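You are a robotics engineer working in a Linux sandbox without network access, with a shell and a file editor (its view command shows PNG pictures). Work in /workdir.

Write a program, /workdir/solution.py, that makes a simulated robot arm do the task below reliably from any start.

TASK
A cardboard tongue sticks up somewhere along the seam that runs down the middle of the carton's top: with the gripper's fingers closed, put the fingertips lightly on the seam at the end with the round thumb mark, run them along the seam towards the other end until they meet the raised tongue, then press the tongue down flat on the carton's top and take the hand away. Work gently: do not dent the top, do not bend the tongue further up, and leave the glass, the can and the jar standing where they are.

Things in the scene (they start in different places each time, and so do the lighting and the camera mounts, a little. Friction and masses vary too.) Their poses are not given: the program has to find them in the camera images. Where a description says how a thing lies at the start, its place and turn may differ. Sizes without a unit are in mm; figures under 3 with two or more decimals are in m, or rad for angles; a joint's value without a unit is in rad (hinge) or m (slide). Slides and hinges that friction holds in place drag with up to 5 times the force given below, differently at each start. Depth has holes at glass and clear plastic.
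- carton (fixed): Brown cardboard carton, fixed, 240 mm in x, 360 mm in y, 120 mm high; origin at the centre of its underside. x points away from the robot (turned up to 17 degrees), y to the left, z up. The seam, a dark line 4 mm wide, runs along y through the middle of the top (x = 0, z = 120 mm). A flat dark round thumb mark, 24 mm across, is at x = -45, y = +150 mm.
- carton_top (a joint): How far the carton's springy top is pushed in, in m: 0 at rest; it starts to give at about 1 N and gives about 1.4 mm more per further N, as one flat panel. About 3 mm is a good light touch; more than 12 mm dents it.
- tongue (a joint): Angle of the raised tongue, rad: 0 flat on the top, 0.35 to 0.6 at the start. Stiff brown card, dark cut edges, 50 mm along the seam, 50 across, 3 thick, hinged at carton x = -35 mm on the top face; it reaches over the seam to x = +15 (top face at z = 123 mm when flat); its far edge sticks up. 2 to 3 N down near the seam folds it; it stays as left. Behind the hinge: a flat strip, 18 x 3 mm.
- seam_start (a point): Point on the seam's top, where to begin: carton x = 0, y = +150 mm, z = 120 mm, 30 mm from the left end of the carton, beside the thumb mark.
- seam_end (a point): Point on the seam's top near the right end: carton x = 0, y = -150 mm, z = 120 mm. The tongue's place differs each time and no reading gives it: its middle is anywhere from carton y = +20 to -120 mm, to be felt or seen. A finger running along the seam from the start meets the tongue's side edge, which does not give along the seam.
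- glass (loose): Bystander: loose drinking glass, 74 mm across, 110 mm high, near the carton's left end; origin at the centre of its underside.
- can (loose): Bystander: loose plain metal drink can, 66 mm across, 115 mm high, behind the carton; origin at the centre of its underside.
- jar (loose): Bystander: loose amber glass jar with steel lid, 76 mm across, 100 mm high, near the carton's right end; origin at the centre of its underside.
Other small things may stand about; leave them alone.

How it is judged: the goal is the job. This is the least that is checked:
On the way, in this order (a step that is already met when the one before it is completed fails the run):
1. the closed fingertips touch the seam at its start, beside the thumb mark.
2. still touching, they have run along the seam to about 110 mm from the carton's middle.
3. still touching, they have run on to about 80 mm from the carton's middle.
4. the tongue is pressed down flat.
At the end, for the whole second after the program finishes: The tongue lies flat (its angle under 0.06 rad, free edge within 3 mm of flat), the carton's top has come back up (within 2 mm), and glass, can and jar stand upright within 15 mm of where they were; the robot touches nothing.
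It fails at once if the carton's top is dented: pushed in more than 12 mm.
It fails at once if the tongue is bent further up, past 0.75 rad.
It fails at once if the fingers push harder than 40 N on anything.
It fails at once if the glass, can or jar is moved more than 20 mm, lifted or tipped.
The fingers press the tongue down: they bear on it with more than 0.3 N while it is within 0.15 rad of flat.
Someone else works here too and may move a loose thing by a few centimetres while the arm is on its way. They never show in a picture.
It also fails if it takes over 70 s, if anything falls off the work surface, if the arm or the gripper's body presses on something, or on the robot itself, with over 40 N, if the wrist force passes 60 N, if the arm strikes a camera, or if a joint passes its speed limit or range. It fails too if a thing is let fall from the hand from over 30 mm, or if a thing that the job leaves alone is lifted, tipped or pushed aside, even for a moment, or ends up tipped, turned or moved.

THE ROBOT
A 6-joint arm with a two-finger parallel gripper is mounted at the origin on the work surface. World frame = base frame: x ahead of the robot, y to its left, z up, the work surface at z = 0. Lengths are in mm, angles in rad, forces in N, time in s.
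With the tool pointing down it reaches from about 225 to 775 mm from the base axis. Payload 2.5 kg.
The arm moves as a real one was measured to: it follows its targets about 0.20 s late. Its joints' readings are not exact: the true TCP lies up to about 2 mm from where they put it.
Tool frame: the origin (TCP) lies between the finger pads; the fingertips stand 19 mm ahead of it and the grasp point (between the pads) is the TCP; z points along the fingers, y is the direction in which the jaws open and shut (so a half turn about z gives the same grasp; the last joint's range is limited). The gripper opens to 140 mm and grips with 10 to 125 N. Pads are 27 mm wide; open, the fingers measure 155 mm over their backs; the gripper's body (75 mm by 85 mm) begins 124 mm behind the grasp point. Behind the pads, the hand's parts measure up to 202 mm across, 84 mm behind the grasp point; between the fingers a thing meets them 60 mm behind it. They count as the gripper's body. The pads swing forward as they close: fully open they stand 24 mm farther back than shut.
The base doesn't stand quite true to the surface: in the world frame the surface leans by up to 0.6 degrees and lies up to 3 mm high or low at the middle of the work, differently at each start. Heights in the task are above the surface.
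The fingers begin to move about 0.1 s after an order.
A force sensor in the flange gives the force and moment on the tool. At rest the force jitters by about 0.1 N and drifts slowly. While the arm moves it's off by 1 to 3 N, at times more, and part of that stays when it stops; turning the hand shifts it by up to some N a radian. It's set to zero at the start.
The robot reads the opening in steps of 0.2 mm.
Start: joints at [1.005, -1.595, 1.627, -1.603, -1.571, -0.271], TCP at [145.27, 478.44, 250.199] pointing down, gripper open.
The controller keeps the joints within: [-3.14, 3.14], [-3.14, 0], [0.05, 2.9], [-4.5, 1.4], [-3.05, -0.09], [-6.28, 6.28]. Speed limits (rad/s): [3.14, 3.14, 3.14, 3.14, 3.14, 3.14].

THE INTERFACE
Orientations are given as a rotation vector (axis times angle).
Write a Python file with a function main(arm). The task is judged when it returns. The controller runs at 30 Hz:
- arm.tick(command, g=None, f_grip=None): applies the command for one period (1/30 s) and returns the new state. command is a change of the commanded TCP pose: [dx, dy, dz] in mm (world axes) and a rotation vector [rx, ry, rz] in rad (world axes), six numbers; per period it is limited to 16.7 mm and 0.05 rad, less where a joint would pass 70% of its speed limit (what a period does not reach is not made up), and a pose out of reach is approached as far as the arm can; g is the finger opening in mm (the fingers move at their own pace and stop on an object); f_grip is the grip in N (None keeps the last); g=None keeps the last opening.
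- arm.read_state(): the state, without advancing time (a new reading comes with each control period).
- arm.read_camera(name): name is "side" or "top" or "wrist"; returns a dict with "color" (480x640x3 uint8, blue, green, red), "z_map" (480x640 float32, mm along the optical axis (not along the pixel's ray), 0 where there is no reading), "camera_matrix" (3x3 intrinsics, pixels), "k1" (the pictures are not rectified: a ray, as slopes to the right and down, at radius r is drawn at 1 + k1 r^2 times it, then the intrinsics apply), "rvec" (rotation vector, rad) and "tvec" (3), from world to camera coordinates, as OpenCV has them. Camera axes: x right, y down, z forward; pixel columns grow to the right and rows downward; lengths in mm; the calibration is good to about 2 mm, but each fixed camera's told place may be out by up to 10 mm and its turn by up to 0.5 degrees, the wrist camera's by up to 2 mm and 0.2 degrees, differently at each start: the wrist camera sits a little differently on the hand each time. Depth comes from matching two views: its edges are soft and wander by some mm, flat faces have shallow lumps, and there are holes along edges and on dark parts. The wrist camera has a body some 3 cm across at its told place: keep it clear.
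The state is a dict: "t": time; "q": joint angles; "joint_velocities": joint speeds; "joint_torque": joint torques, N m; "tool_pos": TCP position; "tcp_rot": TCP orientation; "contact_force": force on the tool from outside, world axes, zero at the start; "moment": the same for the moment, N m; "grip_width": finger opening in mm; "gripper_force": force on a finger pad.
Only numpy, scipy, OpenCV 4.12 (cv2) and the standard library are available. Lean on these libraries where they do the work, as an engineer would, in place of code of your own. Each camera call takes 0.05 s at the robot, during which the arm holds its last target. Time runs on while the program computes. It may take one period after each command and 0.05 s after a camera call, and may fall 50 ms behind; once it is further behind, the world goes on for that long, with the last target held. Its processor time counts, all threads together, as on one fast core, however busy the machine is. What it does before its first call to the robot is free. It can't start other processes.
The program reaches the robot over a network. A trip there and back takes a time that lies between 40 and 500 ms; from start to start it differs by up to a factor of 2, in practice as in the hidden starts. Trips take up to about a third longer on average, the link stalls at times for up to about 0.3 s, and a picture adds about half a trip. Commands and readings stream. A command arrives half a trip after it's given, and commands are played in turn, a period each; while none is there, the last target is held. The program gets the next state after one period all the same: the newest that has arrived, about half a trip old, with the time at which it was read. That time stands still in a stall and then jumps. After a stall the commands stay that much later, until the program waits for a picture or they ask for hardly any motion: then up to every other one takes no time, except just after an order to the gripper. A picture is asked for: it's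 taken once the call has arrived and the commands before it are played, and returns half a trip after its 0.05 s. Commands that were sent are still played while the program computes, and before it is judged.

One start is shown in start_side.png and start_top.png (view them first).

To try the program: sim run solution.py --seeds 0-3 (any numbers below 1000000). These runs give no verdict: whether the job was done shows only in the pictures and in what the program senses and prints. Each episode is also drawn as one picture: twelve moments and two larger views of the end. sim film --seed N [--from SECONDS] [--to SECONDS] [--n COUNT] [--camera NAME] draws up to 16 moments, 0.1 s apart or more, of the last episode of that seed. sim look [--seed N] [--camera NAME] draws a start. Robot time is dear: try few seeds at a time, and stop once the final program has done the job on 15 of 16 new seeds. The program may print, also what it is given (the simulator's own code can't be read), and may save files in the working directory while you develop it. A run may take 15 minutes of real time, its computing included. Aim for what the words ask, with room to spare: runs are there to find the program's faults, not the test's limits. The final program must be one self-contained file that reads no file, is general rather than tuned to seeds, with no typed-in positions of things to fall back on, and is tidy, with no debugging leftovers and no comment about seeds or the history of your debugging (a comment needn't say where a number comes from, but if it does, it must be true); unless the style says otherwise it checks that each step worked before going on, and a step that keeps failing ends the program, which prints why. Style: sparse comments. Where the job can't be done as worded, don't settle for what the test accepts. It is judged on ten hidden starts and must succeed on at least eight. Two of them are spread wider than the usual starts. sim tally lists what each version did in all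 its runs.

View /workdir/start_side.png

View /workdir/start_top.png

```bash
cd /workdir; ls -la; sim --help; sim run --help; sim look --help; nproc; python3 -c "import cv2,scipy;print(cv2.__version__,scipy.__version__)"
```

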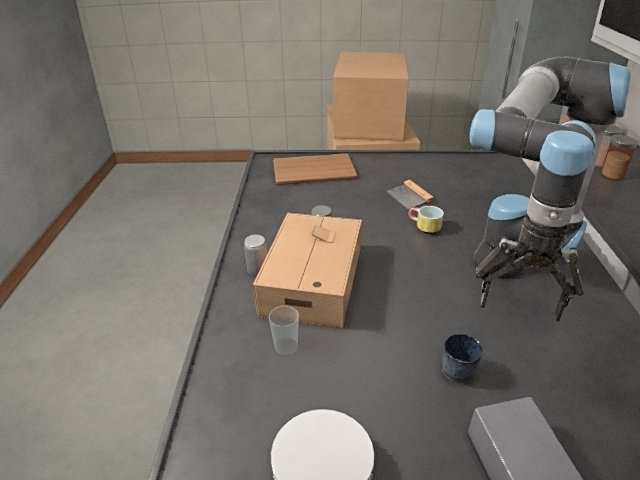

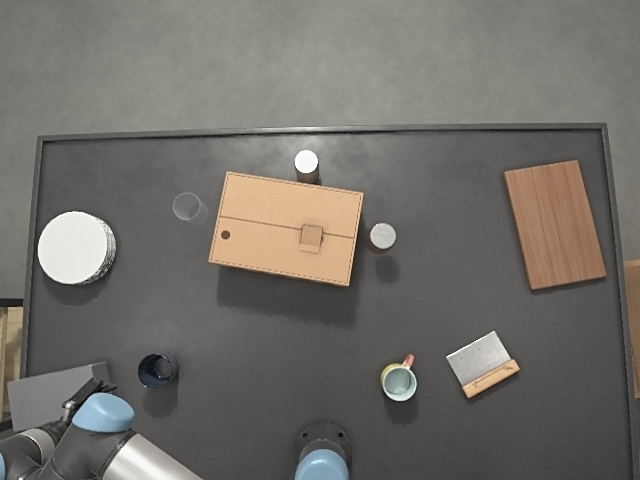

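```text
total 756
drwxr-xr-x  3 agent agent   4096 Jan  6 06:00 .
drwxr-xr-x 23 root  root    4096 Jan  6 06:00 ..
drwxr-xr-x  2 agent agent   4096 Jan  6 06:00 pics
-rw-r--r--  1 agent agent 400713 Jan  1  1970 start_side.png
-rw-r--r--  1 agent agent 358419 Jan  1  1970 start_top.png
usage: sim [-h] {run,look,film,tally} ...

positional arguments:
  {run,look,film,tally}

options:
  -h, --help            show this help message and exit
usage: sim run [-h] [--seeds SEEDS] [--film] program

positional arguments:
  program

options:
  -h, --help     show this help message and exit
  --seeds SEEDS
  --film
usage: sim look [-h] [--seed SEED] [--camera CAMERA]

options:
  -h, --help       show this help message and exit
  --seed SEED
  --camera CAMERA
4
4.12.0 1.16.1
```

```bash
cd /workdir; for s in 1 2 3 4 5 6; do sim look --seed $s --camera top; done; sim look --seed 1 --camera wrist; ls pics; sim tally
```

```text
picture: /workdir/pics/look_1.png
picture: /workdir/pics/look_2.png
picture: /workdir/pics/look_3.png
picture: /workdir/pics/look_4.png
picture: /workdir/pics/look_5.png
picture: /workdir/pics/look_6.png
picture: /workdir/pics/look_7.png
look_1.png
look_2.png
look_3.png
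look_4.png
look_5.png
look_6.png
look_7.png
no runs yet
```

```bash
cd /workdir; python3 -c "
import cv2,numpy as np
im=[cv2.imread(f'pics/look_{i}.png') for i in range(1,8)]
print([i.shape for i in im])
cv2.imwrite('m.png',np.vstack([np.hstack(im[:3]),np.hstack(im[3:6])]))"
```

View /workdir/m.png

View /workdir/pics/look_7.png

```text
[(480, 640, 3), (480, 640, 3), (480, 640, 3), (480, 640, 3), (480, 640, 3), (480, 640, 3), (480, 640, 3)]
```

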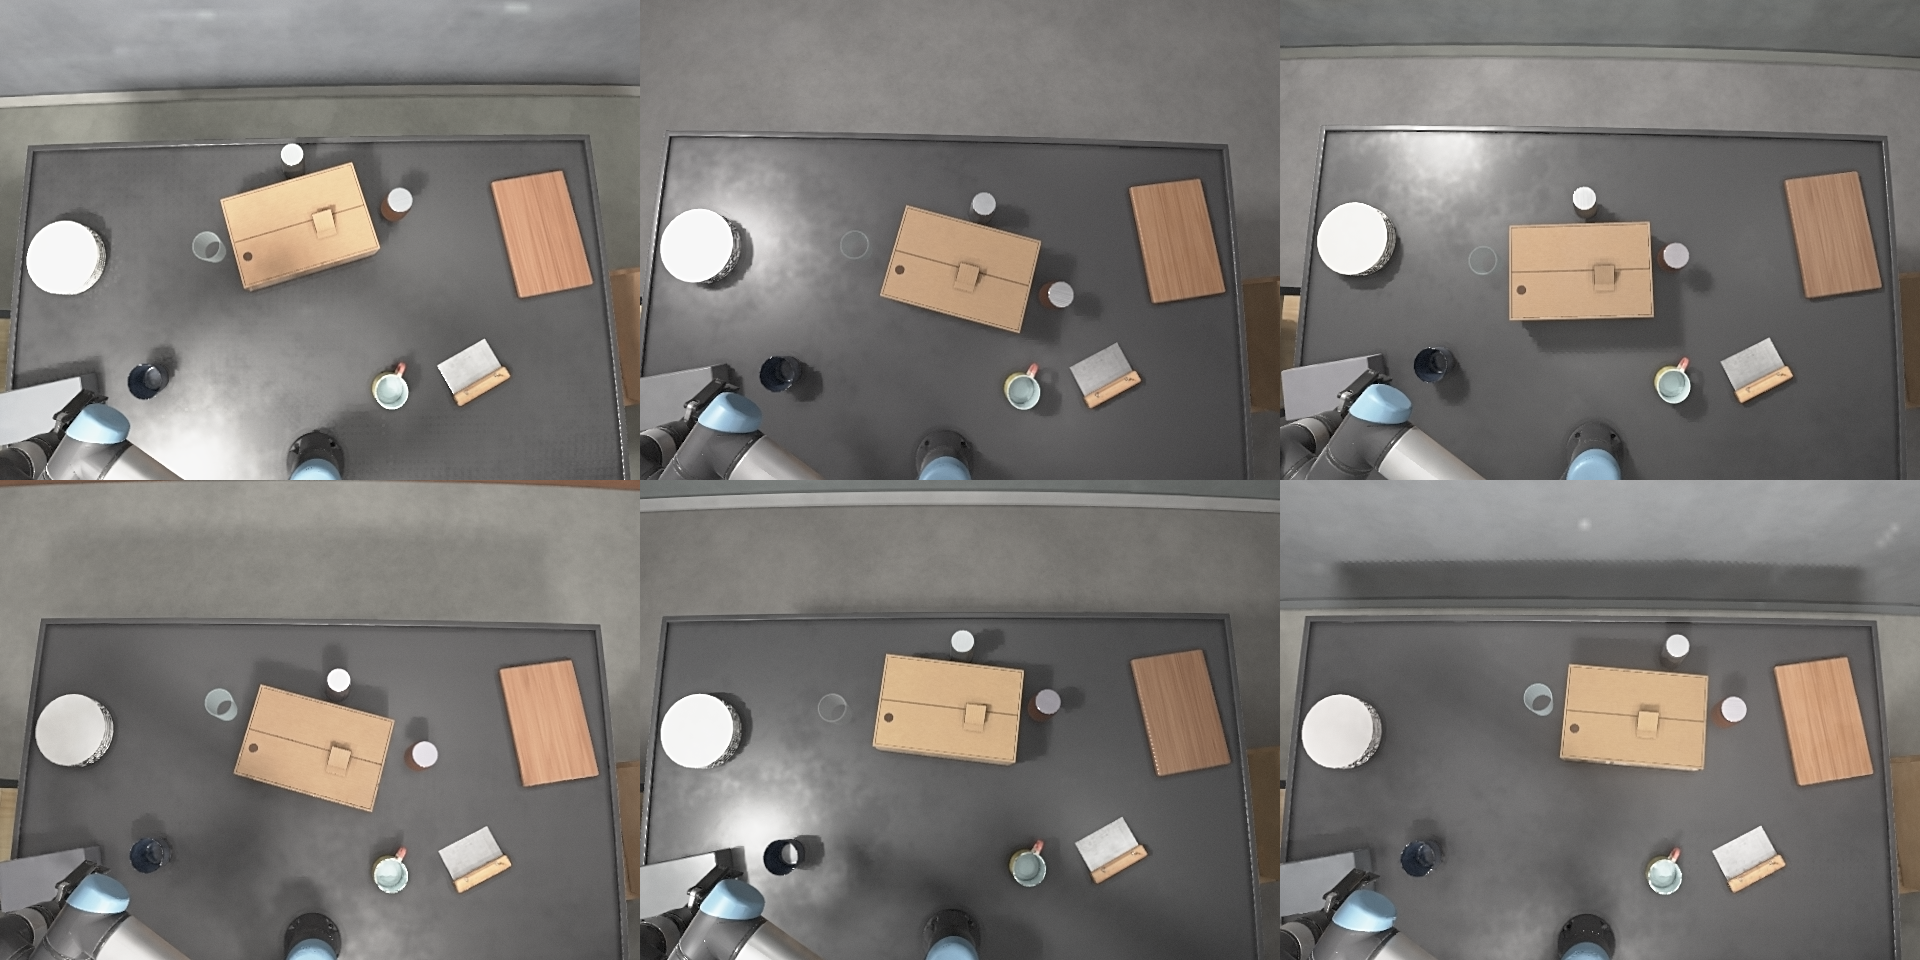

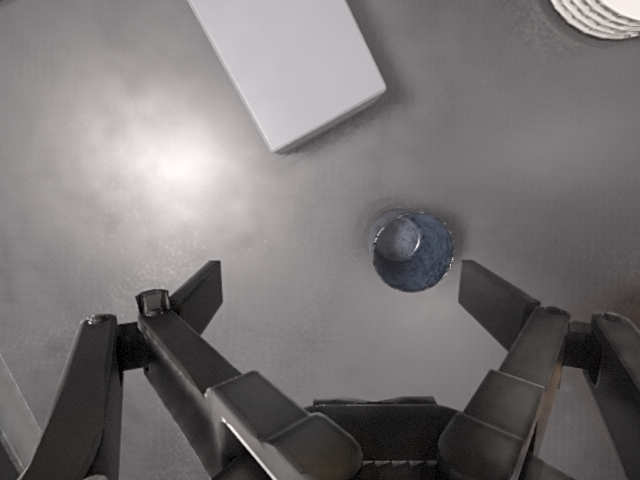

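```bash
cd /workdir; mkdir -p d; cat > probe.py <<'E'
import numpy as np, pickle, cv2, time
def main(arm):
    s=arm.read_state(); print(s)
    D={n:arm.read_camera(n) for n in('top','side','wrist')}
    D['s']=s
    pickle.dump(D,open('/workdir/d/p0.pkl','wb'))
    R=cv2.Rodrigues(np.array(s['tcp_rot'],float))[0]; print(R)
    for n in('top','side','wrist'):
        c=D[n];Rc=cv2.Rodrigues(np.array(c['rvec'],float))[0];p=-Rc.T@np.array(c['tvec'])
        print(n,c['camera_matrix'],c['k1'],p,Rc.T)
    print(R.T@(p-s['tool_pos']),R.T@Rc.T)
E
sim run probe.py --seeds 1
```

```text
seed 1: ran (2.02 s)
  peaks (forces smoothed over 0.04 s; joint_speed as a share of its limit): {'wrist_N': 0.02, 'joint_speed': 0.0}
  printed:
    {'t': 0.0, 'q': array([ 1.0047  , -1.5945  ,  1.6272  , -1.6035  , -1.5708  , -0.271296]), 'joint_velocities': array([-3.27334922e-04,  8.98427934e-05, -8.27183717e-04,  3.23211858e-04,
            8.55213699e-04,  9.10759959e-04]), 'joint_torque': array([-1.99992664e-01, -2.24412151e+01, -2.36945305e+01, -2.67960692e+00,
            1.89406798e-02,  3.48027029e-02]), 'tool_pos': array([145.27046018, 478.4400691 , 250.1988611 ]), 'tcp_rot': array([2.52360743e+00, 1.87109504e+00, 7.45495924e-06]), 'contact_force': array([0., 0., 0.]), 'moment': array([0.00536767, 0.00357824, 0.0020226 ]), 'gripper_force': 0.0, 'grip_width': 139.92}
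    [[ 2.90548797e-01  9.56860176e-01  5.07028127e-06]
     [ 9.56860176e-01 -2.90548797e-01  1.13009705e-06]
     [ 2.55450898e-06  4.52320189e-06 -1.00000000e+00]]
    top [[446.10539496   0.         314.47895864]
     [  0.         446.10539496 236.03052037]
     [  0.           0.           1.        ]] -0.06310456737864863 [ 3.82436860e+02 -5.45297829e-01  1.24183414e+03] [[-0.01979072 -0.98537296  0.16925853]
     [-0.99978477  0.02055854  0.00278494]
     [-0.00622392 -0.16916698 -0.98556775]]
    side [[473.26772728   0.         320.26952617]
     [  0.         473.26772728 236.24047337]
     [  0.           0.           1.        ]] -0.08624771891632158 [ 553.3541702  1173.84861107  919.49314579] [[-0.99980478 -0.00357884  0.01943187]
     [-0.01796749  0.57383391 -0.81877458]
     [-0.00822041 -0.81896388 -0.57378619]]
    wrist [[354.49134672   0.         315.72627472]
     [  0.         354.49134672 236.52121395]
     [  0.           0.           1.        ]] -0.011057245674549441 [149.49107168 548.26052416 456.43453249] [[ 9.56870510e-01 -2.84387318e-01 -5.93521694e-02]
     [-2.90514697e-01 -9.36553064e-01 -1.96136609e-01]
     [ 1.92307950e-04  2.04920014e-01 -9.78778704e-01]]
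    [  68.03523335  -16.24678128 -206.23557109] [[ 3.56312440e-05 -9.78778199e-01 -2.04922512e-01]
     [ 9.99999982e-01 -3.60621952e-06  1.91101173e-04]
     [-1.87784658e-04 -2.04922515e-01  9.78778181e-01]]
1 run
```

```bash
cd /workdir; cat > v.py <<'E'
import numpy as np,cv2,pickle
def cloud(c):
    v,u=np.mgrid[:480,:640]
    p=cv2.undistortPoints(np.c_[u.ravel(),v.ravel()].astype(np.float32)[:,None],c['camera_matrix'],np.array([c['k1'],0,0,0])).reshape(480,640,2)
    P=np.dstack([p,np.ones((480,640))])*c['z_map'][...,None]
    R=cv2.Rodrigues(np.array(c['rvec'],float))[0]
    W=(P-c['tvec'])@R; W[c['z_map']==0]=np.nan
    return W
def col(z,a,b):
    im=cv2.applyColorMap(np.uint8(np.clip(np.nan_to_num((z-a)/(b-a)),0,1)*255),cv2.COLORMAP_TURBO);im[np.isnan(z)]=0;return im
if __name__=='__main__':
    D=pickle.load(open('d/p0.pkl','rb'))
    o=[]
    for n in('top','side','wrist'):
        W=cloud(D[n]);o.append(np.vstack([col(W[...,2],-20,300),col(W[...,2],100,140)]))
    cv2.imwrite('m.png',np.hstack(o))
E
python3 v.py
```

View /workdir/m.png

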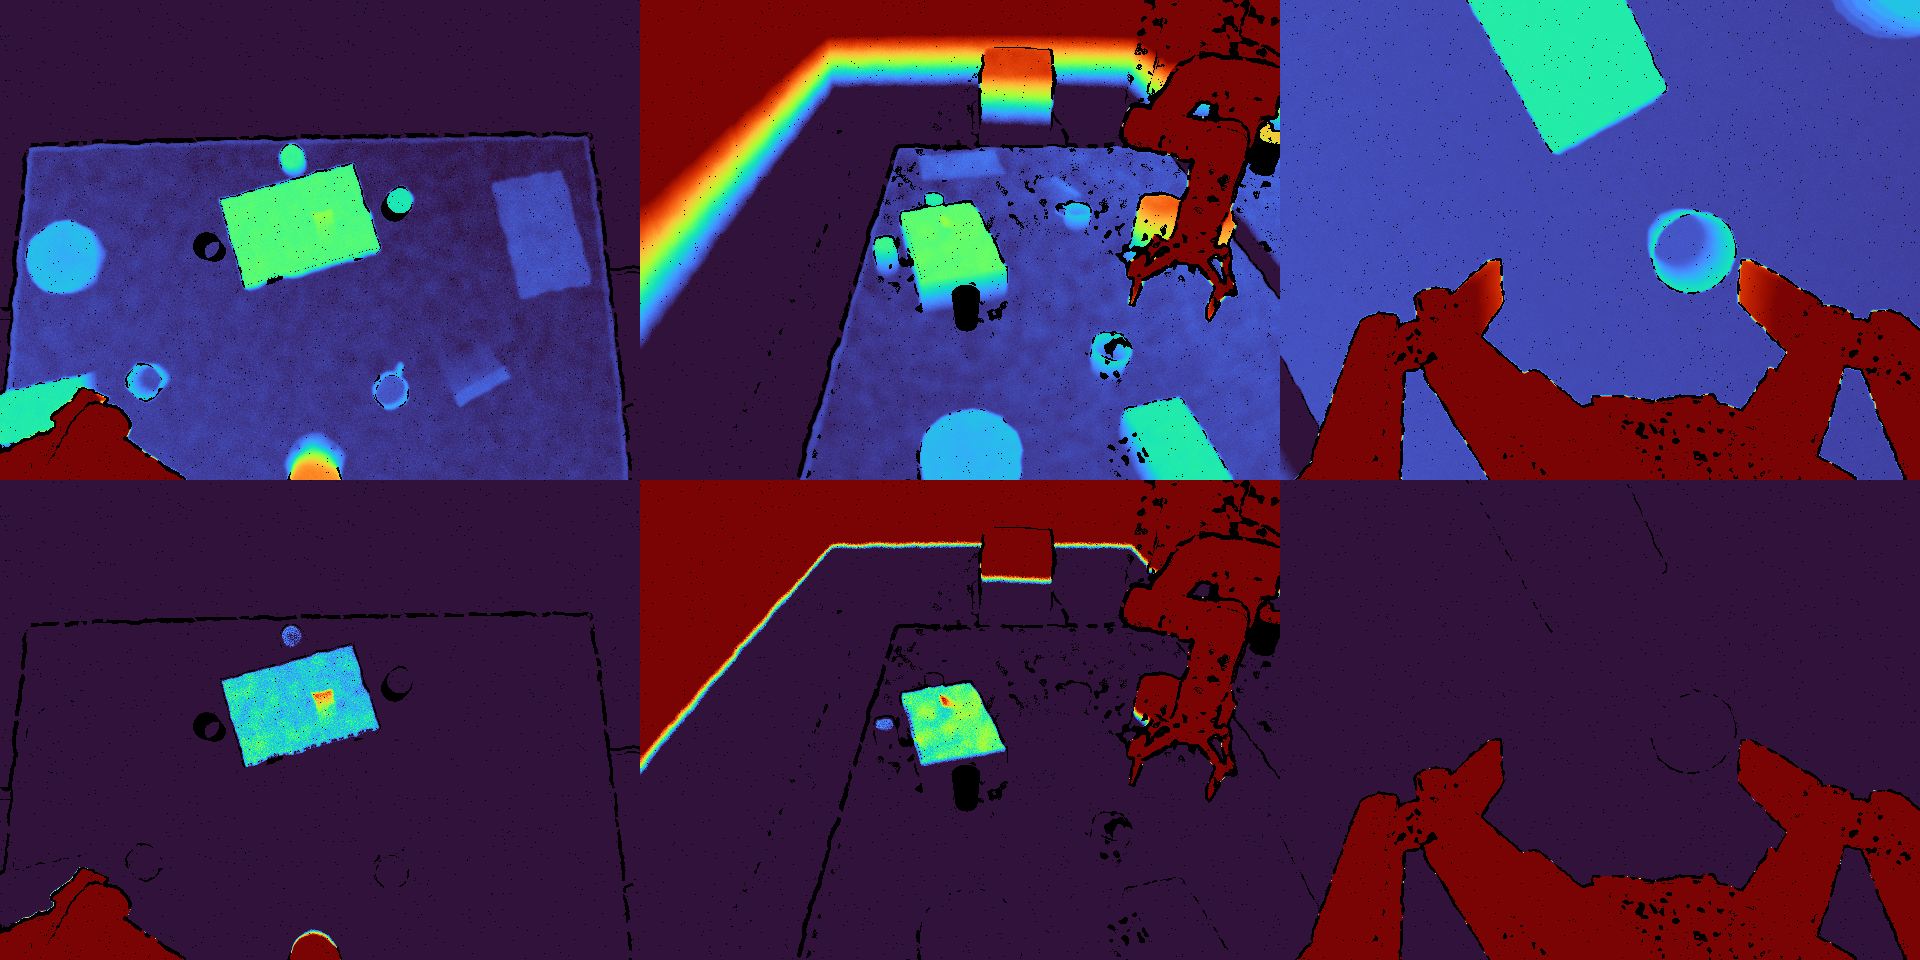

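```bash
cd /workdir; cat > probe.py <<'E'
import numpy as np, pickle, cv2, time
from scipy.spatial.transform import Rotation as Rot
def cloud(c):
    v,u=np.mgrid[:480:2,:640:2]
    p=cv2.undistortPoints(np.c_[u.ravel(),v.ravel()].astype(np.float32)[:,None],c['camera_matrix'],np.array([c['k1'],0,0,0])).reshape(240,320,2)
    z=c['z_map'][::2,::2]
    P=np.dstack([p,np.ones((240,320))])*z[...,None]
    R=cv2.Rodrigues(np.array(c['rvec'],float))[0]
    W=(P-c['tvec'])@R; W[z==0]=-999
    return W
def rect(c):
    W=cloud(c)
    m=np.uint8((abs(W[...,2]-122)<16)&(W[...,0]>200))
    m2=cv2.morphologyEx(cv2.morphologyEx(m,cv2.MORPH_CLOSE,np.ones((2,2))),cv2.MORPH_OPEN,np.ones((5,5)))
    n,l,st,_=cv2.connectedComponentsWithStats(m2)
    P=W[(l==1+st[1:,4].argmax())&(m>0)]
    (x,y),(w,h),a=cv2.minAreaRect(np.float32(P[:,:2]))
    print(x,y,w,h,a,np.median(P[:,2]))
    return np.array([x,y,np.median(P[:,2])]),np.radians((a+45)%90-45)
def main(arm):
    L=[];D={}
    s=arm.read_state();p=s['tool_pos'].copy();R=Rot.from_rotvec(s['tcp_rot'])
    def tick(d,g=None):
        s=arm.tick(d,g=g);L.append((p.copy(),s));return s
    def move(q,T,Rn=None):
        nonlocal p,R
        n=int(T*30);u=np.linspace(0,1,n+1);u=np.diff(u*u*(3-2*u));d=q-p
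        r=(Rn*R.inv()).as_rotvec() if Rn is not None else np.zeros(3)
        for k in u:
            p=p+d*k;tick(np.r_[d*k,r*k],g=0)
        if Rn is not None:R=Rn
    def wait(T):
        for i in range(int(T*30)):s=tick(np.zeros(6))
    def snap(n):
        D[n]=arm.read_camera('wrist');D[n]['s']=arm.read_state()
    D['top']=arm.read_camera('top')
    o,a=rect(D['top']);C=Rot.from_euler('z',a);D['o']=o,a
    Rt=C*Rot.from_rotvec([np.pi,0,0])
    move(o+C.apply([-60,0,150]),3.5,Rt);wait(1);snap('view')
    W=cloud(D['view']);z=np.median(W[...,2][abs(W[...,2]-120)<12]);print(z);o[2]=z
    move(o+C.apply([0,150,19+12]),2);wait(1);snap('hover');wait(1)
    for h in(8,6,4,2,0,-2,-4):
        move(o+C.apply([0,150,19+h]),.4);wait(1.2)
    snap('touch')
    move(o+C.apply([0,80,15]),3);wait(1.5);snap('slid')
    move(o+C.apply([0,80,19+8]),1);wait(1.5);snap('up')
    move(o+C.apply([0,150,19+8]),3);wait(1.5)
    D['L']=L
    pickle.dump(D,open('/workdir/d/p1.pkl','wb'))
E
sim run probe.py --seeds 1
cat > v1.py <<'E'
from v import *
D=pickle.load(open('d/p1.pkl','rb'))
o=[]
for n in('view','hover','slid'):
    W=cloud(D[n]);o.append(np.vstack([D[n]['color'],col(W[...,2],110,145)]))
cv2.imwrite('m.png',np.hstack(o))
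for p,s in D['L'][::5]:print('%.2f'%s['t'],p.round(1),(s['tool_pos']-p).round(2),s['contact_force'].round(2),s['moment'].round(2),s['grip_width'],round(s['gripper_force'],1))
E
python3 v1.py; python3 -c "import matplotlib"
```

View /workdir/m.png

```text
seed 1: ran (34.15 s)
  peaks (forces smoothed over 0.04 s; joint_speed as a share of its limit): {'wrist_N': 3.07, 'joint_speed': 0.19}
  printed:
    605.12353515625 38.55067443847656 230.68605041503906 353.2388000488281 14.84169864654541 111.84824219857809
    120.36796791551428
seed 1 drawn, picture: /workdir/pics/film_2_1.png
1 run
0.22 [145.4 478.3 250.2] [-0.11  0.12 -0.  ] [0.02 0.07 0.13] [-0. -0.  0.] 139.92 0.0
0.38 [149.1 474.2 250.3] [-3.78  4.29 -0.11] [ 0.03  0.1  -0.13] [-0.01 -0.    0.  ] 139.92 0.0
0.53 [157.6 464.5 250.6] [-11.98  13.57  -0.35] [-0.08  0.44 -0.2 ] [ 0.04  0.01 -0.  ] 115.632 0.0
0.68 [170.4 449.9 250.9] [-22.49  25.47  -0.67] [-0.44  0.8  -0.48] [0.04 0.03 0.  ] 78.14399999999999 0.0
0.86 [187.1 431.1 251.4] [-31.48  35.72  -0.93] [-0.98  0.74 -0.29] [0.05 0.03 0.01] 32.208 0.0
1.03 [207.  408.5 252. ] [-39.13  44.56  -1.11] [-0.9   0.03  0.79] [0.04 0.02 0.01] 0.0 0.0
1.22 [229.7 382.8 252.6] [-44.29  50.64  -1.23] [-0.86  0.48  0.11] [0.03 0.03 0.01] 0.0 0.0
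1.37 [254.6 354.6 253.4] [-51.83  59.38  -1.44] [-0.69  0.61  0.82] [0.03 0.02 0.01] 0.0 0.0
1.54 [281.2 324.4 254.1] [-55.26  63.51  -1.52] [-0.95  0.36  0.19] [0.02 0.02 0.01] 0.0 0.0
1.71 [309.1 292.9 254.9] [-58.61  67.52  -1.63] [-1.89 -0.38 -0.47] [0.01 0.02 0.01] 0.0 0.0
1.85 [337.6 260.6 255.8] [-64.88  74.79  -1.82] [-1.3   0.27  1.37] [0.01 0.02 0.01] 0.0 0.0
2.04 [366.3 228.1 256.6] [-61.99  71.67  -1.78] [-2.65  0.04  0.15] [0.   0.01 0.02] 0.0 0.0
2.22 [394.6 196.  257.4] [-60.58  70.18  -1.74] [-1.71 -0.41 -0.52] [-0.01  0.01  0.01] 0.0 0.0
2.38 [422.  164.9 258.2] [-59.49  68.97  -1.71] [-2.58  0.1   0.23] [-0.    0.01  0.02] 0.0 0.0
2.53 [448.  135.5 259. ] [-60.09  69.61  -1.7 ] [-3.45  0.19  0.08] [-0.01  0.02  0.02] 0.0 0.0
2.72 [472.1 108.2 259.7] [-54.    62.59  -1.48] [-3.22 -1.04  0.16] [-0.01  0.01  0.02] 0.0 0.0
2.88 [493.7  83.7 260.3] [-49.58  57.41  -1.32] [-4.36 -0.27  0.19] [-0.02  0.    0.01] 0.0 0.0
3.04 [512.4  62.5 260.8] [-45.2   52.24  -1.18] [-4.09 -0.95 -0.43] [-0.02  0.    0.01] 0.0 0.0
3.21 [527.6  45.3 261.3] [-38.41  44.32  -0.98] [-3.36 -0.81 -1.13] [-0.03 -0.01 -0.  ] 0.0 0.0
3.38 [538.8  32.6 261.6] [-30.46  35.09  -0.78] [-4.68 -0.55 -0.28] [-0.04  0.    0.01] 0.0 0.0
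3.54 [545.4  25.1 261.8] [-21.35  24.57  -0.55] [-5.2  -0.47 -0.92] [-0.03  0.    0.  ] 0.0 0.0
3.71 [547.1  23.2 261.8] [-11.21  12.89  -0.32] [-4.64 -0.24 -0.57] [-0.04 -0.01  0.  ] 0.0 0.0
3.87 [547.1  23.2 261.8] [-4.02  4.61 -0.1 ] [-5.16 -0.29 -0.29] [-0.04 -0.01 -0.  ] 0.0 0.0
4.04 [547.1  23.2 261.8] [-0.83  0.93 -0.07] [-5.32  0.11 -0.02] [-0.02  0.01 -0.  ] 0.0 0.0
4.20 [547.1  23.2 261.8] [-0.18  0.19 -0.02] [-5.23 -0.11 -0.22] [-0.    0.02 -0.  ] 0.0 0.0
4.38 [547.1  23.2 261.8] [-0.03  0.03 -0.01] [-5.21  0.12 -0.29] [-0.    0.03 -0.01] 0.0 0.0
4.54 [547.1  23.2 261.8] [-0.    0.01 -0.  ] [-5.5   0.04 -0.41] [ 0.    0.04 -0.  ] 0.0 0.0
4.93 [547.1  23.3 261.8] [-0.02 -0.13  0.09] [-5.42  0.11 -0.26] [0.   0.03 0.  ] 0.0 0.0
5.14 [547.7  27.7 258.8] [-0.55 -4.49  3.09] [-5.33 -0.09 -0.25] [-0.01  0.03  0.  ] 0.0 0.0
5.31 [548.9  37.4 252.1] [ -1.64 -13.61   9.4 ] [-5.47 -0.17  0.04] [-0.02  0.02 -0.  ] 0.0 0.0
5.46 [550.6  51.3 242.5] [ -2.89 -24.18  16.67] [-5.11 -1.11  0.41] [-0.04  0.03 -0.02] 0.0 0.0
5.63 [552.6  68.4 230.7] [ -3.88 -32.32  22.21] [-4.89 -0.78  0.49] [-0.03  0.03 -0.03] 0.0 0.0
5.80 [555.   87.4 217.6] [ -4.54 -38.46  26.49] [-4.76 -1.17  0.17] [-0.03  0.03 -0.02] 0.0 0.0
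5.95 [557.4 107.4 203.8] [ -5.15 -43.92  30.25] [-5.61 -0.75 -0.1 ] [-0.02  0.02 -0.02] 0.0 0.0
6.14 [559.8 127.1 190.3] [ -4.92 -42.47  29.18] [-4.95 -0.52  0.23] [-0.02  0.02 -0.01] 0.0 0.0
6.31 [562.1 145.5 177.6] [ -4.76 -41.24  28.39] [-4.88 -0.94 -0.04] [-0.    0.02 -0.01] 0.0 0.0
6.46 [564.  161.4 166.6] [ -4.53 -39.53  27.25] [-4.83 -0.86 -0.21] [-0.    0.02 -0.02] 0.0 0.0
6.63 [565.5 173.8 158.1] [ -3.74 -32.43  22.32] [-4.53 -0.82  0.34] [ 0.01  0.01 -0.01] 0.0 0.0
6.81 [566.5 181.5 152.8] [ -2.67 -23.1   15.89] [-4.65 -0.16 -0.37] [ 0.02  0.01 -0.01] 0.0 0.0
6.97 [566.7 183.5 151.4] [ -1.44 -12.37   8.54] [-5.01 -0.31  0.36] [ 0.03  0.01 -0.01] 0.0 0.0
7.13 [566.7 183.5 151.4] [-0.55 -4.4   2.99] [-5.29 -0.38  0.56] [ 0.03  0.01 -0.01] 0.0 0.0
7.28 [566.7 183.5 151.4] [-0.17 -1.13  0.74] [-4.95 -1.03  0.09] [ 0.01  0.02 -0.02] 0.0 0.0
7.44 [566.7 183.5 151.4] [-0.05 -0.24  0.15] [-5.39 -1.04  0.49] [-0.    0.01 -0.01] 0.0 0.0
7.64 [566.7 183.5 151.4] [-0.01 -0.03  0.02] [-5.29 -1.06  0.39] [-0.01  0.02 -0.02] 0.0 0.0
7.79 [566.7 183.5 151.4] [-0.   -0.01 -0.  ] [-5.27 -1.08  0.38] [-0.01  0.02 -0.02] 0.0 0.0
8.22 [566.7 183.5 151.4] [-0. -0.  0.] [-5.37 -1.16  0.64] [-0.01  0.01 -0.02] 0.0 0.0
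8.40 [566.7 183.5 151.4] [-0. -0.  0.] [-5.05 -0.97  0.49] [ 0.    0.01 -0.02] 0.0 0.0
8.57 [566.7 183.5 151.4] [-0. -0.  0.] [-5.29 -1.12  0.42] [-0.    0.01 -0.01] 0.0 0.0
8.72 [566.7 183.5 151.4] [-0. -0.  0.] [-5.25 -0.93  0.42] [-0.    0.01 -0.02] 0.0 0.0
8.87 [566.7 183.5 151.4] [-0.   -0.   -0.01] [-5.29 -0.96  0.62] [-0.01  0.02 -0.02] 0.0 0.0
9.07 [566.7 183.5 151.4] [-0.  0.  0.] [-5.35 -0.84  0.48] [-0.01  0.01 -0.02] 0.0 0.0
9.23 [566.7 183.5 151.3] [-0.   -0.    0.08] [-5.21 -0.82  0.51] [-0.    0.02 -0.01] 0.0 0.0
9.38 [566.7 183.5 149.4] [-0. -0.  2.] [-5.37 -1.03  0.49] [-0.    0.02 -0.03] 0.0 0.0
9.56 [566.7 183.5 147.4] [0.01 0.01 3.55] [-4.93 -0.82  0.78] [-0.01  0.01 -0.02] 0.0 0.0
9.73 [566.7 183.5 147.4] [ 0.01 -0.    1.87] [-4.91 -0.55  0.84] [-0.    0.01 -0.01] 0.0 0.0
9.90 [566.7 183.5 147.4] [-0.01  0.    0.46] [-5.35 -0.69  0.51] [-0.    0.02 -0.01] 0.0 0.0
10.07 [566.7 183.5 147.4] [-0.   -0.    0.09] [-5.23 -0.53  0.34] [-0.01  0.02 -0.01] 0.0 0.0
10.22 [566.7 183.5 147.4] [ 0.   -0.    0.02] [-5.19 -0.69  0.47] [-0.    0.01 -0.01] 0.0 0.0
10.41 [566.7 183.5 147.4] [ 0. -0.  0.] [-5.19 -0.54  0.63] [-0.    0.02 -0.01] 0.0 0.0
10.57 [566.7 183.5 147.4] [ 0. -0.  0.] [-5.29 -0.76  0.58] [-0.01  0.02 -0.02] 0.0 0.0
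10.72 [566.7 183.5 147.4] [ 0.01 -0.    0.01] [-5.3  -0.69  0.47] [-0.    0.02 -0.02] 0.0 0.0
10.88 [566.7 183.5 147.1] [-0.   -0.    0.31] [-4.95 -0.82  0.58] [-0.    0.01 -0.02] 0.0 0.0
11.04 [566.7 183.5 145.9] [ 0.   -0.    1.48] [-5.21 -0.86  0.44] [-0.    0.01 -0.01] 0.0 0.0
11.24 [566.7 183.5 145.4] [ 0.01 -0.    1.59] [-5.22 -0.66  0.34] [-0.01  0.01 -0.01] 0.0 0.0
11.38 [566.7 183.5 145.4] [ 0.01 -0.    0.79] [-4.74 -0.76  0.59] [-0.01  0.01 -0.01] 0.0 0.0
11.57 [566.7 183.5 145.4] [-0.01 -0.    0.14] [-4.73 -0.91  0.47] [-0.01  0.01 -0.02] 0.0 0.0
11.73 [566.7 183.5 145.4] [-0.   -0.    0.03] [-4.82 -0.84  0.3 ] [-0.01  0.01 -0.02] 0.0 0.0
11.90 [566.7 183.5 145.4] [ 0.   -0.    0.01] [-4.87 -0.71  0.46] [-0.01  0.01 -0.02] 0.0 0.0
12.07 [566.7 183.5 145.4] [-0. -0. -0.] [-4.78 -1.15  0.43] [-0.01  0.01 -0.02] 0.0 0.0
12.21 [566.7 183.5 145.4] [-0. -0. -0.] [-4.94 -0.73  0.44] [-0.    0.02 -0.02] 0.0 0.0
12.41 [566.7 183.5 145.4] [-0. -0. -0.] [-4.93 -0.9   0.49] [-0.01  0.01 -0.02] 0.0 0.0
12.57 [566.7 183.5 144.6] [-0.   -0.    0.76] [-4.76 -0.92  0.47] [-0.01  0.01 -0.01] 0.0 0.0
12.74 [566.7 183.5 143.5] [ 0.   -0.    1.78] [-4.92 -1.02  0.69] [-0.01  0.01 -0.01] 0.0 0.0
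12.88 [566.7 183.5 143.4] [ 0.01 -0.    1.41] [-4.69 -0.84  0.53] [-0.    0.01 -0.01] 0.0 0.0
13.07 [566.7 183.5 143.4] [-0.01 -0.    0.42] [-4.7  -0.88  0.56] [-0.01  0.01 -0.02] 0.0 0.0
13.24 [566.7 183.5 143.4] [-0.   -0.    0.08] [-4.82 -0.95  0.64] [-0.01  0.01 -0.01] 0.0 0.0
13.41 [566.7 183.5 143.4] [-0.   -0.    0.01] [-4.85 -0.87  0.48] [-0.01  0.01 -0.02] 0.0 0.0
13.56 [566.7 183.5 143.4] [-0. -0. -0.] [-4.79 -0.7   0.64] [-0.    0.01 -0.01] 0.0 0.0
13.73 [566.7 183.5 143.4] [-0. -0. -0.] [-4.83 -0.76  0.64] [-0.01  0.01 -0.02] 0.0 0.0
13.91 [566.7 183.5 143.4] [-0. -0. -0.] [-4.69 -0.86  0.62] [-0.    0.01 -0.02] 0.0 0.0
14.07 [566.7 183.5 143.2] [ 0.   -0.    0.15] [-4.73 -0.56  0.66] [-0.01  0.01 -0.02] 0.0 0.0
14.23 [566.7 183.5 142.1] [ 0.   -0.    1.25] [-4.73 -0.76  0.55] [-0.    0.01 -0.01] 0.0 0.0
14.41 [566.7 183.5 141.4] [ 0.01 -0.    1.63] [-5.03 -0.6   0.48] [-0.01  0.01 -0.01] 0.0 0.0
14.57 [566.7 183.5 141.4] [-0.   0.   0.7] [-4.93 -0.42  0.38] [-0.01  0.02 -0.01] 0.0 0.0
14.72 [566.7 183.5 141.4] [-0.01 -0.    0.18] [-4.88 -0.46  0.43] [-0.    0.01 -0.01] 0.0 0.0
14.91 [566.7 183.5 141.4] [-0.   -0.    0.03] [-4.94 -0.45  0.49] [-0.    0.01 -0.01] 0.0 0.0
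15.04 [566.7 183.5 141.4] [ 0.   -0.    0.01] [-4.74 -0.44  0.51] [-0.    0.01 -0.01] 0.0 0.0
15.20 [566.7 183.5 141.4] [-0. -0.  0.] [-4.75 -0.52  0.44] [-0.    0.01 -0.01] 0.0 0.0
15.40 [566.7 183.5 141.4] [-0.01 -0.   -0.01] [-4.71 -0.39  0.43] [-0.01  0.01 -0.01] 0.0 0.0
15.53 [566.7 183.5 141.4] [-0. -0. -0.] [-4.84 -0.45  0.34] [-0.    0.01 -0.01] 0.0 0.0
15.71 [566.7 183.5 140.8] [ 0.   -0.    0.52] [-5.05 -0.37  0.39] [-0.    0.02 -0.01] 0.0 0.0
15.90 [566.7 183.5 139.7] [ 0.   -0.    1.64] [-4.82 -0.47  0.47] [ 0.    0.02 -0.01] 0.0 0.0
16.07 [566.7 183.5 139.4] [ 0.01 -0.    1.48] [-5.2  -0.58  0.43] [-0.    0.02 -0.01] 0.0 0.0
16.24 [566.7 183.5 139.4] [-0.   -0.    0.53] [-5.18 -0.48  0.7 ] [-0.01  0.02 -0.01] 0.0 0.0
16.39 [566.7 183.5 139.4] [-0.01 -0.    0.14] [-5.14 -0.53  0.51] [-0.    0.01 -0.01] 0.0 0.0
16.56 [566.7 183.5 139.4] [-0.   -0.    0.02] [-5.07 -0.61  0.28] [-0.01  0.01 -0.01] 0.0 0.0
16.73 [566.7 183.5 139.4] [-0.   -0.    0.01] [-5.22 -0.55  0.62] [-0.01  0.01 -0.01] 0.0 0.0
16.90 [566.7 183.5 139.4] [-0. -0.  0.] [-5.   -0.56  0.57] [-0.    0.02 -0.01] 0.0 0.0
17.05 [566.7 183.5 139.4] [-0. -0.  0.] [-5.11 -0.64  0.68] [-0.    0.01 -0.01] 0.0 0.0
17.23 [566.7 183.5 139.3] [-0.   -0.    0.04] [-5.07 -0.69  0.77] [ 0.    0.   -0.01] 0.0 0.0
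17.41 [566.7 183.5 138.4] [-0. -0.  1.] [-5.24 -0.54  0.41] [-0.    0.02 -0.02] 0.0 0.0
17.52 [566.7 183.5 137.4] [ 0.01 -0.    1.91] [-4.99 -0.67  0.57] [-0.01  0.02 -0.02] 0.0 0.0
17.73 [566.7 183.5 137.4] [ 0.   -0.    1.06] [-5.01 -0.32  0.49] [-0.01  0.02 -0.01] 0.0 0.0
17.87 [566.7 183.5 137.4] [0.01 0.01 0.48] [-5.15 -0.22  1.77] [-0.02  0.15 -0.  ] 0.0 0.6
18.07 [566.7 183.5 137.4] [0.01 0.01 0.15] [-5.55 -0.19  1.99] [-0.02  0.18 -0.01] 0.0 0.7
18.23 [566.7 183.5 137.4] [0.01 0.01 0.11] [-5.57 -0.36  1.97] [-0.03  0.19 -0.01] 0.0 0.7
18.38 [566.7 183.5 137.4] [0.01 0.01 0.1 ] [-5.62 -0.11  2.05] [-0.03  0.19 -0.01] 0.0 0.7
18.54 [566.7 183.5 137.4] [0.02 0.01 0.1 ] [-5.44 -0.28  2.02] [-0.02  0.2  -0.01] 0.0 0.7
18.73 [566.7 183.5 137.4] [0.02 0.01 0.1 ] [-5.66 -0.32  1.95] [-0.03  0.19 -0.01] 0.0 0.7
18.89 [566.7 183.5 137.1] [0.02 0.01 0.41] [-5.54 -0.41  1.92] [-0.03  0.2  -0.01] 0.0 0.7
19.06 [566.7 183.5 135.9] [0.02 0.   1.58] [-5.58 -0.32  2.02] [-0.03  0.2  -0.01] 0.0 0.7
19.23 [566.7 183.5 135.4] [0.02 0.01 1.69] [-5.55 -0.69  2.22] [-0.03  0.26 -0.01] 0.0 0.8
19.40 [566.7 183.5 135.4] [0.02 0.   0.81] [-5.4  -0.68  2.68] [-0.04  0.34 -0.02] 0.0 1.1
19.57 [566.7 183.5 135.4] [0.02 0.01 0.32] [-5.75 -0.81  3.09] [-0.05  0.38 -0.02] 0.0 1.3
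19.74 [566.7 183.5 135.4] [0.02 0.01 0.22] [-6.   -0.92  3.23] [-0.06  0.41 -0.01] 0.0 1.3
19.90 [566.7 183.5 135.4] [0.02 0.01 0.2 ] [-6.01 -0.76  2.93] [-0.05  0.41 -0.02] 0.0 1.3
20.06 [566.7 183.5 135.4] [0.02 0.01 0.19] [-6.05 -0.64  3.25] [-0.06  0.4  -0.02] 0.0 1.3
20.23 [566.7 183.5 135.4] [0.02 0.01 0.19] [-5.86 -0.69  3.  ] [-0.06  0.41 -0.02] 0.0 1.3
20.39 [566.7 183.5 135.4] [0.02 0.01 0.19] [-5.8  -0.84  3.35] [-0.06  0.4  -0.01] 0.0 1.3
20.82 [566.9 182.9 135.4] [-0.14  0.61  0.19] [-5.92 -0.91  3.13] [-0.06  0.41 -0.01] 0.0 1.3
20.99 [567.3 181.2 135.4] [-0.57  2.24  0.19] [-5.85 -0.6   2.96] [ 0.02  0.42 -0.02] 0.0 1.3
21.15 [568.  178.5 135.4] [-1.16  4.64  0.2 ] [-5.52  0.57  2.68] [ 0.45  0.28 -0.03] -0.0 1.3
21.33 [569.  175.  135.4] [-1.59  6.55  0.24] [-5.22  1.27  2.92] [ 0.49  0.17 -0.02] -0.0 1.3
21.49 [570.1 170.8 135.4] [-2.07  8.4   0.25] [-5.58  1.39  2.71] [ 0.48  0.17 -0.02] -0.0 1.3
21.67 [571.3 166.  135.4] [-2.41  9.65  0.24] [-5.47  1.28  2.98] [ 0.49  0.16 -0.01] -0.0 1.3
21.82 [572.7 160.8 135.4] [-2.76 10.98  0.24] [-5.15  1.66  3.12] [ 0.49  0.16 -0.01] -0.0 1.3
21.99 [574.2 155.3 135.4] [-2.97 11.81  0.23] [-5.59  1.17  2.44] [ 0.48  0.18 -0.02] -0.0 1.3
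22.15 [575.7 149.7 135.4] [-3.18 12.6   0.24] [-5.24  1.5   2.56] [ 0.48  0.16 -0.02] -0.0 1.3
22.32 [577.2 144.1 135.4] [-3.24 12.82  0.24] [-5.06  0.97  2.75] [ 0.48  0.16 -0.02] -0.0 1.3
22.48 [578.6 138.6 135.4] [-3.29 13.02  0.24] [-4.97  1.47  2.72] [ 0.48  0.17 -0.02] -0.0 1.3
22.66 [580.  133.4 135.4] [-3.04 12.06  0.24] [-5.26  1.29  2.92] [ 0.48  0.17 -0.02] -0.0 1.3
22.79 [581.2 128.6 135.4] [-3.13 12.43  0.23] [-5.04  1.37  2.77] [ 0.47  0.17 -0.02] -0.0 1.3
22.97 [582.4 124.4 135.4] [-2.78 11.1   0.23] [-5.21  1.76  2.89] [ 0.48  0.16 -0.01] -0.0 1.3
23.14 [583.3 120.9 135.4] [-2.36  9.48  0.23] [-5.31  1.46  2.67] [ 0.47  0.16 -0.02] -0.0 1.3
23.32 [584.  118.2 135.4] [-1.8   7.39  0.23] [-5.61  1.25  2.58] [ 0.47  0.16 -0.02] -0.0 1.3
23.49 [584.5 116.5 135.4] [-1.29  5.46  0.23] [-5.16  1.06  2.61] [ 0.47  0.15 -0.  ] -0.0 1.3
23.67 [584.6 115.9 135.4] [-0.67  3.1   0.23] [-5.34  1.29  2.66] [ 0.47  0.16 -0.01] -0.0 1.3
23.82 [584.6 115.9 135.4] [-0.21  1.38  0.23] [-5.15  1.1   2.76] [ 0.47  0.17 -0.02] -0.0 1.3
24.00 [584.6 115.9 135.4] [0.03 0.44 0.22] [-5.04  1.67  2.58] [ 0.46  0.16 -0.01] -0.0 1.3
24.17 [584.6 115.9 135.4] [0.08 0.27 0.23] [-5.24  1.66  2.35] [ 0.54  0.18 -0.02] -0.0 1.3
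24.32 [584.6 115.9 135.4] [0.08 0.25 0.22] [-5.17  1.87  2.65] [ 0.56  0.18 -0.02] -0.0 1.3
24.50 [584.6 115.9 135.4] [0.09 0.23 0.22] [-5.23  1.64  2.34] [ 0.53  0.19 -0.02] -0.0 1.3
24.63 [584.6 115.9 135.4] [0.09 0.23 0.23] [-5.13  1.6   2.55] [ 0.54  0.18 -0.02] -0.0 1.3
24.83 [584.6 115.9 135.4] [0.09 0.23 0.22] [-5.32  1.58  2.42] [ 0.53  0.18 -0.02] -0.0 1.3
24.99 [584.6 115.9 135.4] [0.09 0.23 0.22] [-5.26  1.68  2.29] [ 0.54  0.18 -0.02] -0.0 1.3
25.17 [584.6 115.9 135.4] [0.09 0.23 0.22] [-5.29  1.49  2.46] [ 0.53  0.18 -0.02] -0.0 1.3
25.60 [584.6 115.9 136.3] [ 0.09  0.23 -0.67] [-5.19  1.66  2.58] [ 0.54  0.18 -0.02] -0.0 1.3
25.76 [584.6 115.9 138.5] [ 0.08  0.23 -2.76] [-5.06  1.4   2.3 ] [ 0.53  0.15 -0.02] -0.0 1.2
25.92 [584.6 115.9 141.4] [ 0.06  0.17 -4.74] [-4.88  1.07  1.35] [ 0.35  0.08 -0.01] 0.0 0.9
26.09 [584.6 115.9 144.3] [-0.    0.03 -5.57] [-4.45 -0.69 -0.41] [-0.    0.03 -0.02] 0.0 0.0
26.23 [584.6 115.9 146.5] [-0.   -0.   -5.67] [-4.69 -0.25 -0.56] [-0.    0.04 -0.01] 0.0 0.0
26.42 [584.6 115.9 147.4] [ 0.   -0.   -3.46] [-4.98 -0.72 -0.6 ] [-0.01  0.03 -0.01] 0.0 0.0
26.59 [584.6 115.9 147.4] [ 0.01 -0.   -1.29] [-4.94 -0.39 -0.58] [ 0.    0.03 -0.02] 0.0 0.0
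26.77 [584.6 115.9 147.4] [ 0.01 -0.   -0.27] [-4.8  -0.78 -0.15] [-0.01  0.02 -0.01] 0.0 0.0
26.80 [584.6 115.9 147.4] [ 0.02 -0.   -0.19] [-4.93 -0.89 -0.17] [-0.01  0.03 -0.02] 0.0 0.0
27.09 [584.6 115.9 147.4] [-0.   -0.   -0.01] [-4.77 -0.68 -0.46] [-0.01  0.03 -0.02] 0.0 0.0
27.26 [584.6 115.9 147.4] [-0. -0.  0.] [-4.89 -0.87 -0.54] [-0.01  0.03 -0.02] 0.0 0.0
27.43 [584.6 115.9 147.4] [-0. -0.  0.] [-4.66 -0.71 -0.37] [-0.01  0.03 -0.02] 0.0 0.0
27.60 [584.6 115.9 147.4] [-0. -0.  0.] [-4.71 -0.78 -0.42] [-0.01  0.02 -0.02] 0.0 0.0
27.73 [584.6 115.9 147.4] [-0. -0.  0.] [-4.85 -0.79 -0.5 ] [ 0.    0.03 -0.02] 0.0 0.0
27.93 [584.6 115.9 147.4] [-0. -0.  0.] [-4.67 -0.77 -0.24] [-0.01  0.03 -0.02] 0.0 0.0
28.35 [584.5 116.5 147.4] [ 0.16 -0.6   0.  ] [-4.74 -0.69 -0.36] [-0.01  0.03 -0.01] 0.0 0.0
28.50 [584.  118.2 147.4] [ 0.59 -2.24  0.  ] [-4.72 -0.71 -0.35] [-0.    0.03 -0.02] 0.0 0.0
28.71 [583.3 120.9 147.4] [ 1.15 -4.35 -0.  ] [-4.79 -0.82 -0.63] [-0.02  0.03 -0.01] 0.0 0.0
28.86 [582.4 124.4 147.4] [ 1.73 -6.52 -0.01] [-4.69 -0.81 -0.17] [-0.    0.03 -0.02] 0.0 0.0
29.03 [581.2 128.6 147.4] [ 2.17 -8.17 -0.  ] [-4.33 -0.76  0.22] [-0.01  0.02 -0.02] 0.0 0.0
29.21 [580.  133.4 147.4] [ 2.5  -9.43 -0.  ] [-4.57 -0.7  -0.28] [-0.01  0.02 -0.02] 0.0 0.0
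29.36 [578.6 138.6 147.4] [  2.91 -10.97  -0.  ] [-4.68 -1.14  0.09] [-0.01  0.02 -0.02] 0.0 0.0
29.54 [577.2 144.1 147.4] [ 3.010e+00 -1.134e+01 -1.000e-02] [-4.39 -0.95  0.17] [-0.01  0.01 -0.02] 0.0 0.0
29.70 [575.7 149.7 147.4] [  3.22 -12.11  -0.  ] [-4.47 -0.93 -0.16] [-0.    0.02 -0.02] 0.0 0.0
29.87 [574.2 155.3 147.4] [  3.28 -12.33  -0.  ] [-4.43 -0.88  0.52] [-0.01  0.02 -0.02] 0.0 0.0
30.02 [572.7 160.8 147.4] [  3.33 -12.52   0.  ] [-4.79 -1.32  0.24] [-0.01  0.02 -0.02] 0.0 0.0
30.21 [571.3 166.  147.4] [  3.07 -11.56   0.  ] [-4.62 -0.5  -0.41] [-0.    0.02 -0.01] 0.0 0.0
30.35 [570.1 170.8 147.4] [  3.1  -11.67  -0.  ] [-4.39 -0.88  0.17] [-0.    0.01 -0.01] 0.0 0.0
30.53 [569.  175.  147.4] [  2.69 -10.12   0.  ] [-4.56 -0.72 -0.02] [-0.    0.02 -0.01] 0.0 0.0
30.70 [568.  178.5 147.4] [ 2.34 -8.8   0.01] [-4.75 -0.6  -0.07] [ 0.    0.02 -0.02] 0.0 0.0
30.86 [567.3 181.2 147.4] [ 1.96 -7.38 -0.  ] [-4.51 -0.99  0.33] [-0.    0.02 -0.02] 0.0 0.0
31.04 [566.9 182.9 147.4] [ 1.34 -5.08 -0.  ] [-4.85 -1.16 -0.03] [-0.    0.03 -0.02] 0.0 0.0
31.17 [566.7 183.5 147.4] [ 0.93 -3.5   0.  ] [-4.85 -0.86  0.1 ] [ 0.    0.02 -0.02] 0.0 0.0
31.36 [566.7 183.5 147.4] [ 0.31 -1.17  0.  ] [-4.86 -1.25  0.24] [-0.    0.03 -0.02] 0.0 0.0
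31.52 [566.7 183.5 147.4] [ 0.07 -0.27  0.  ] [-4.78 -1.16 -0.  ] [ 0.    0.02 -0.02] 0.0 0.0
31.71 [566.7 183.5 147.4] [ 0.01 -0.04  0.  ] [-4.87 -1.13 -0.01] [-0.01  0.02 -0.03] 0.0 0.0
31.88 [566.7 183.5 147.4] [-0.   -0.01  0.  ] [-5.1  -1.1   0.19] [-0.01  0.02 -0.03] 0.0 0.0
32.03 [566.7 183.5 147.4] [ 0.   -0.    0.01] [-5.11 -1.17  0.13] [-0.01  0.02 -0.02] 0.0 0.0
32.21 [566.7 183.5 147.4] [ 0.   -0.    0.01] [-4.97 -1.16  0.26] [-0.01  0.02 -0.02] 0.0 0.0
32.37 [566.7 183.5 147.4] [-0.   -0.    0.01] [-4.9  -1.18 -0.08] [-0.01  0.02 -0.02] 0.0 0.0
32.52 [566.7 183.5 147.4] [-0.01 -0.   -0.01] [-5.2  -1.13  0.13] [-0.    0.02 -0.02] 0.0 0.0
32.70 [566.7 183.5 147.4] [ 0. -0. -0.] [-5.13 -1.15  0.28] [-0.01  0.02 -0.03] 0.0 0.0
Traceback (most recent call last):
  File "<string>", line 1, in <module>
    import matplotlib
ModuleNotFoundError: No module named 'matplotlib'
```

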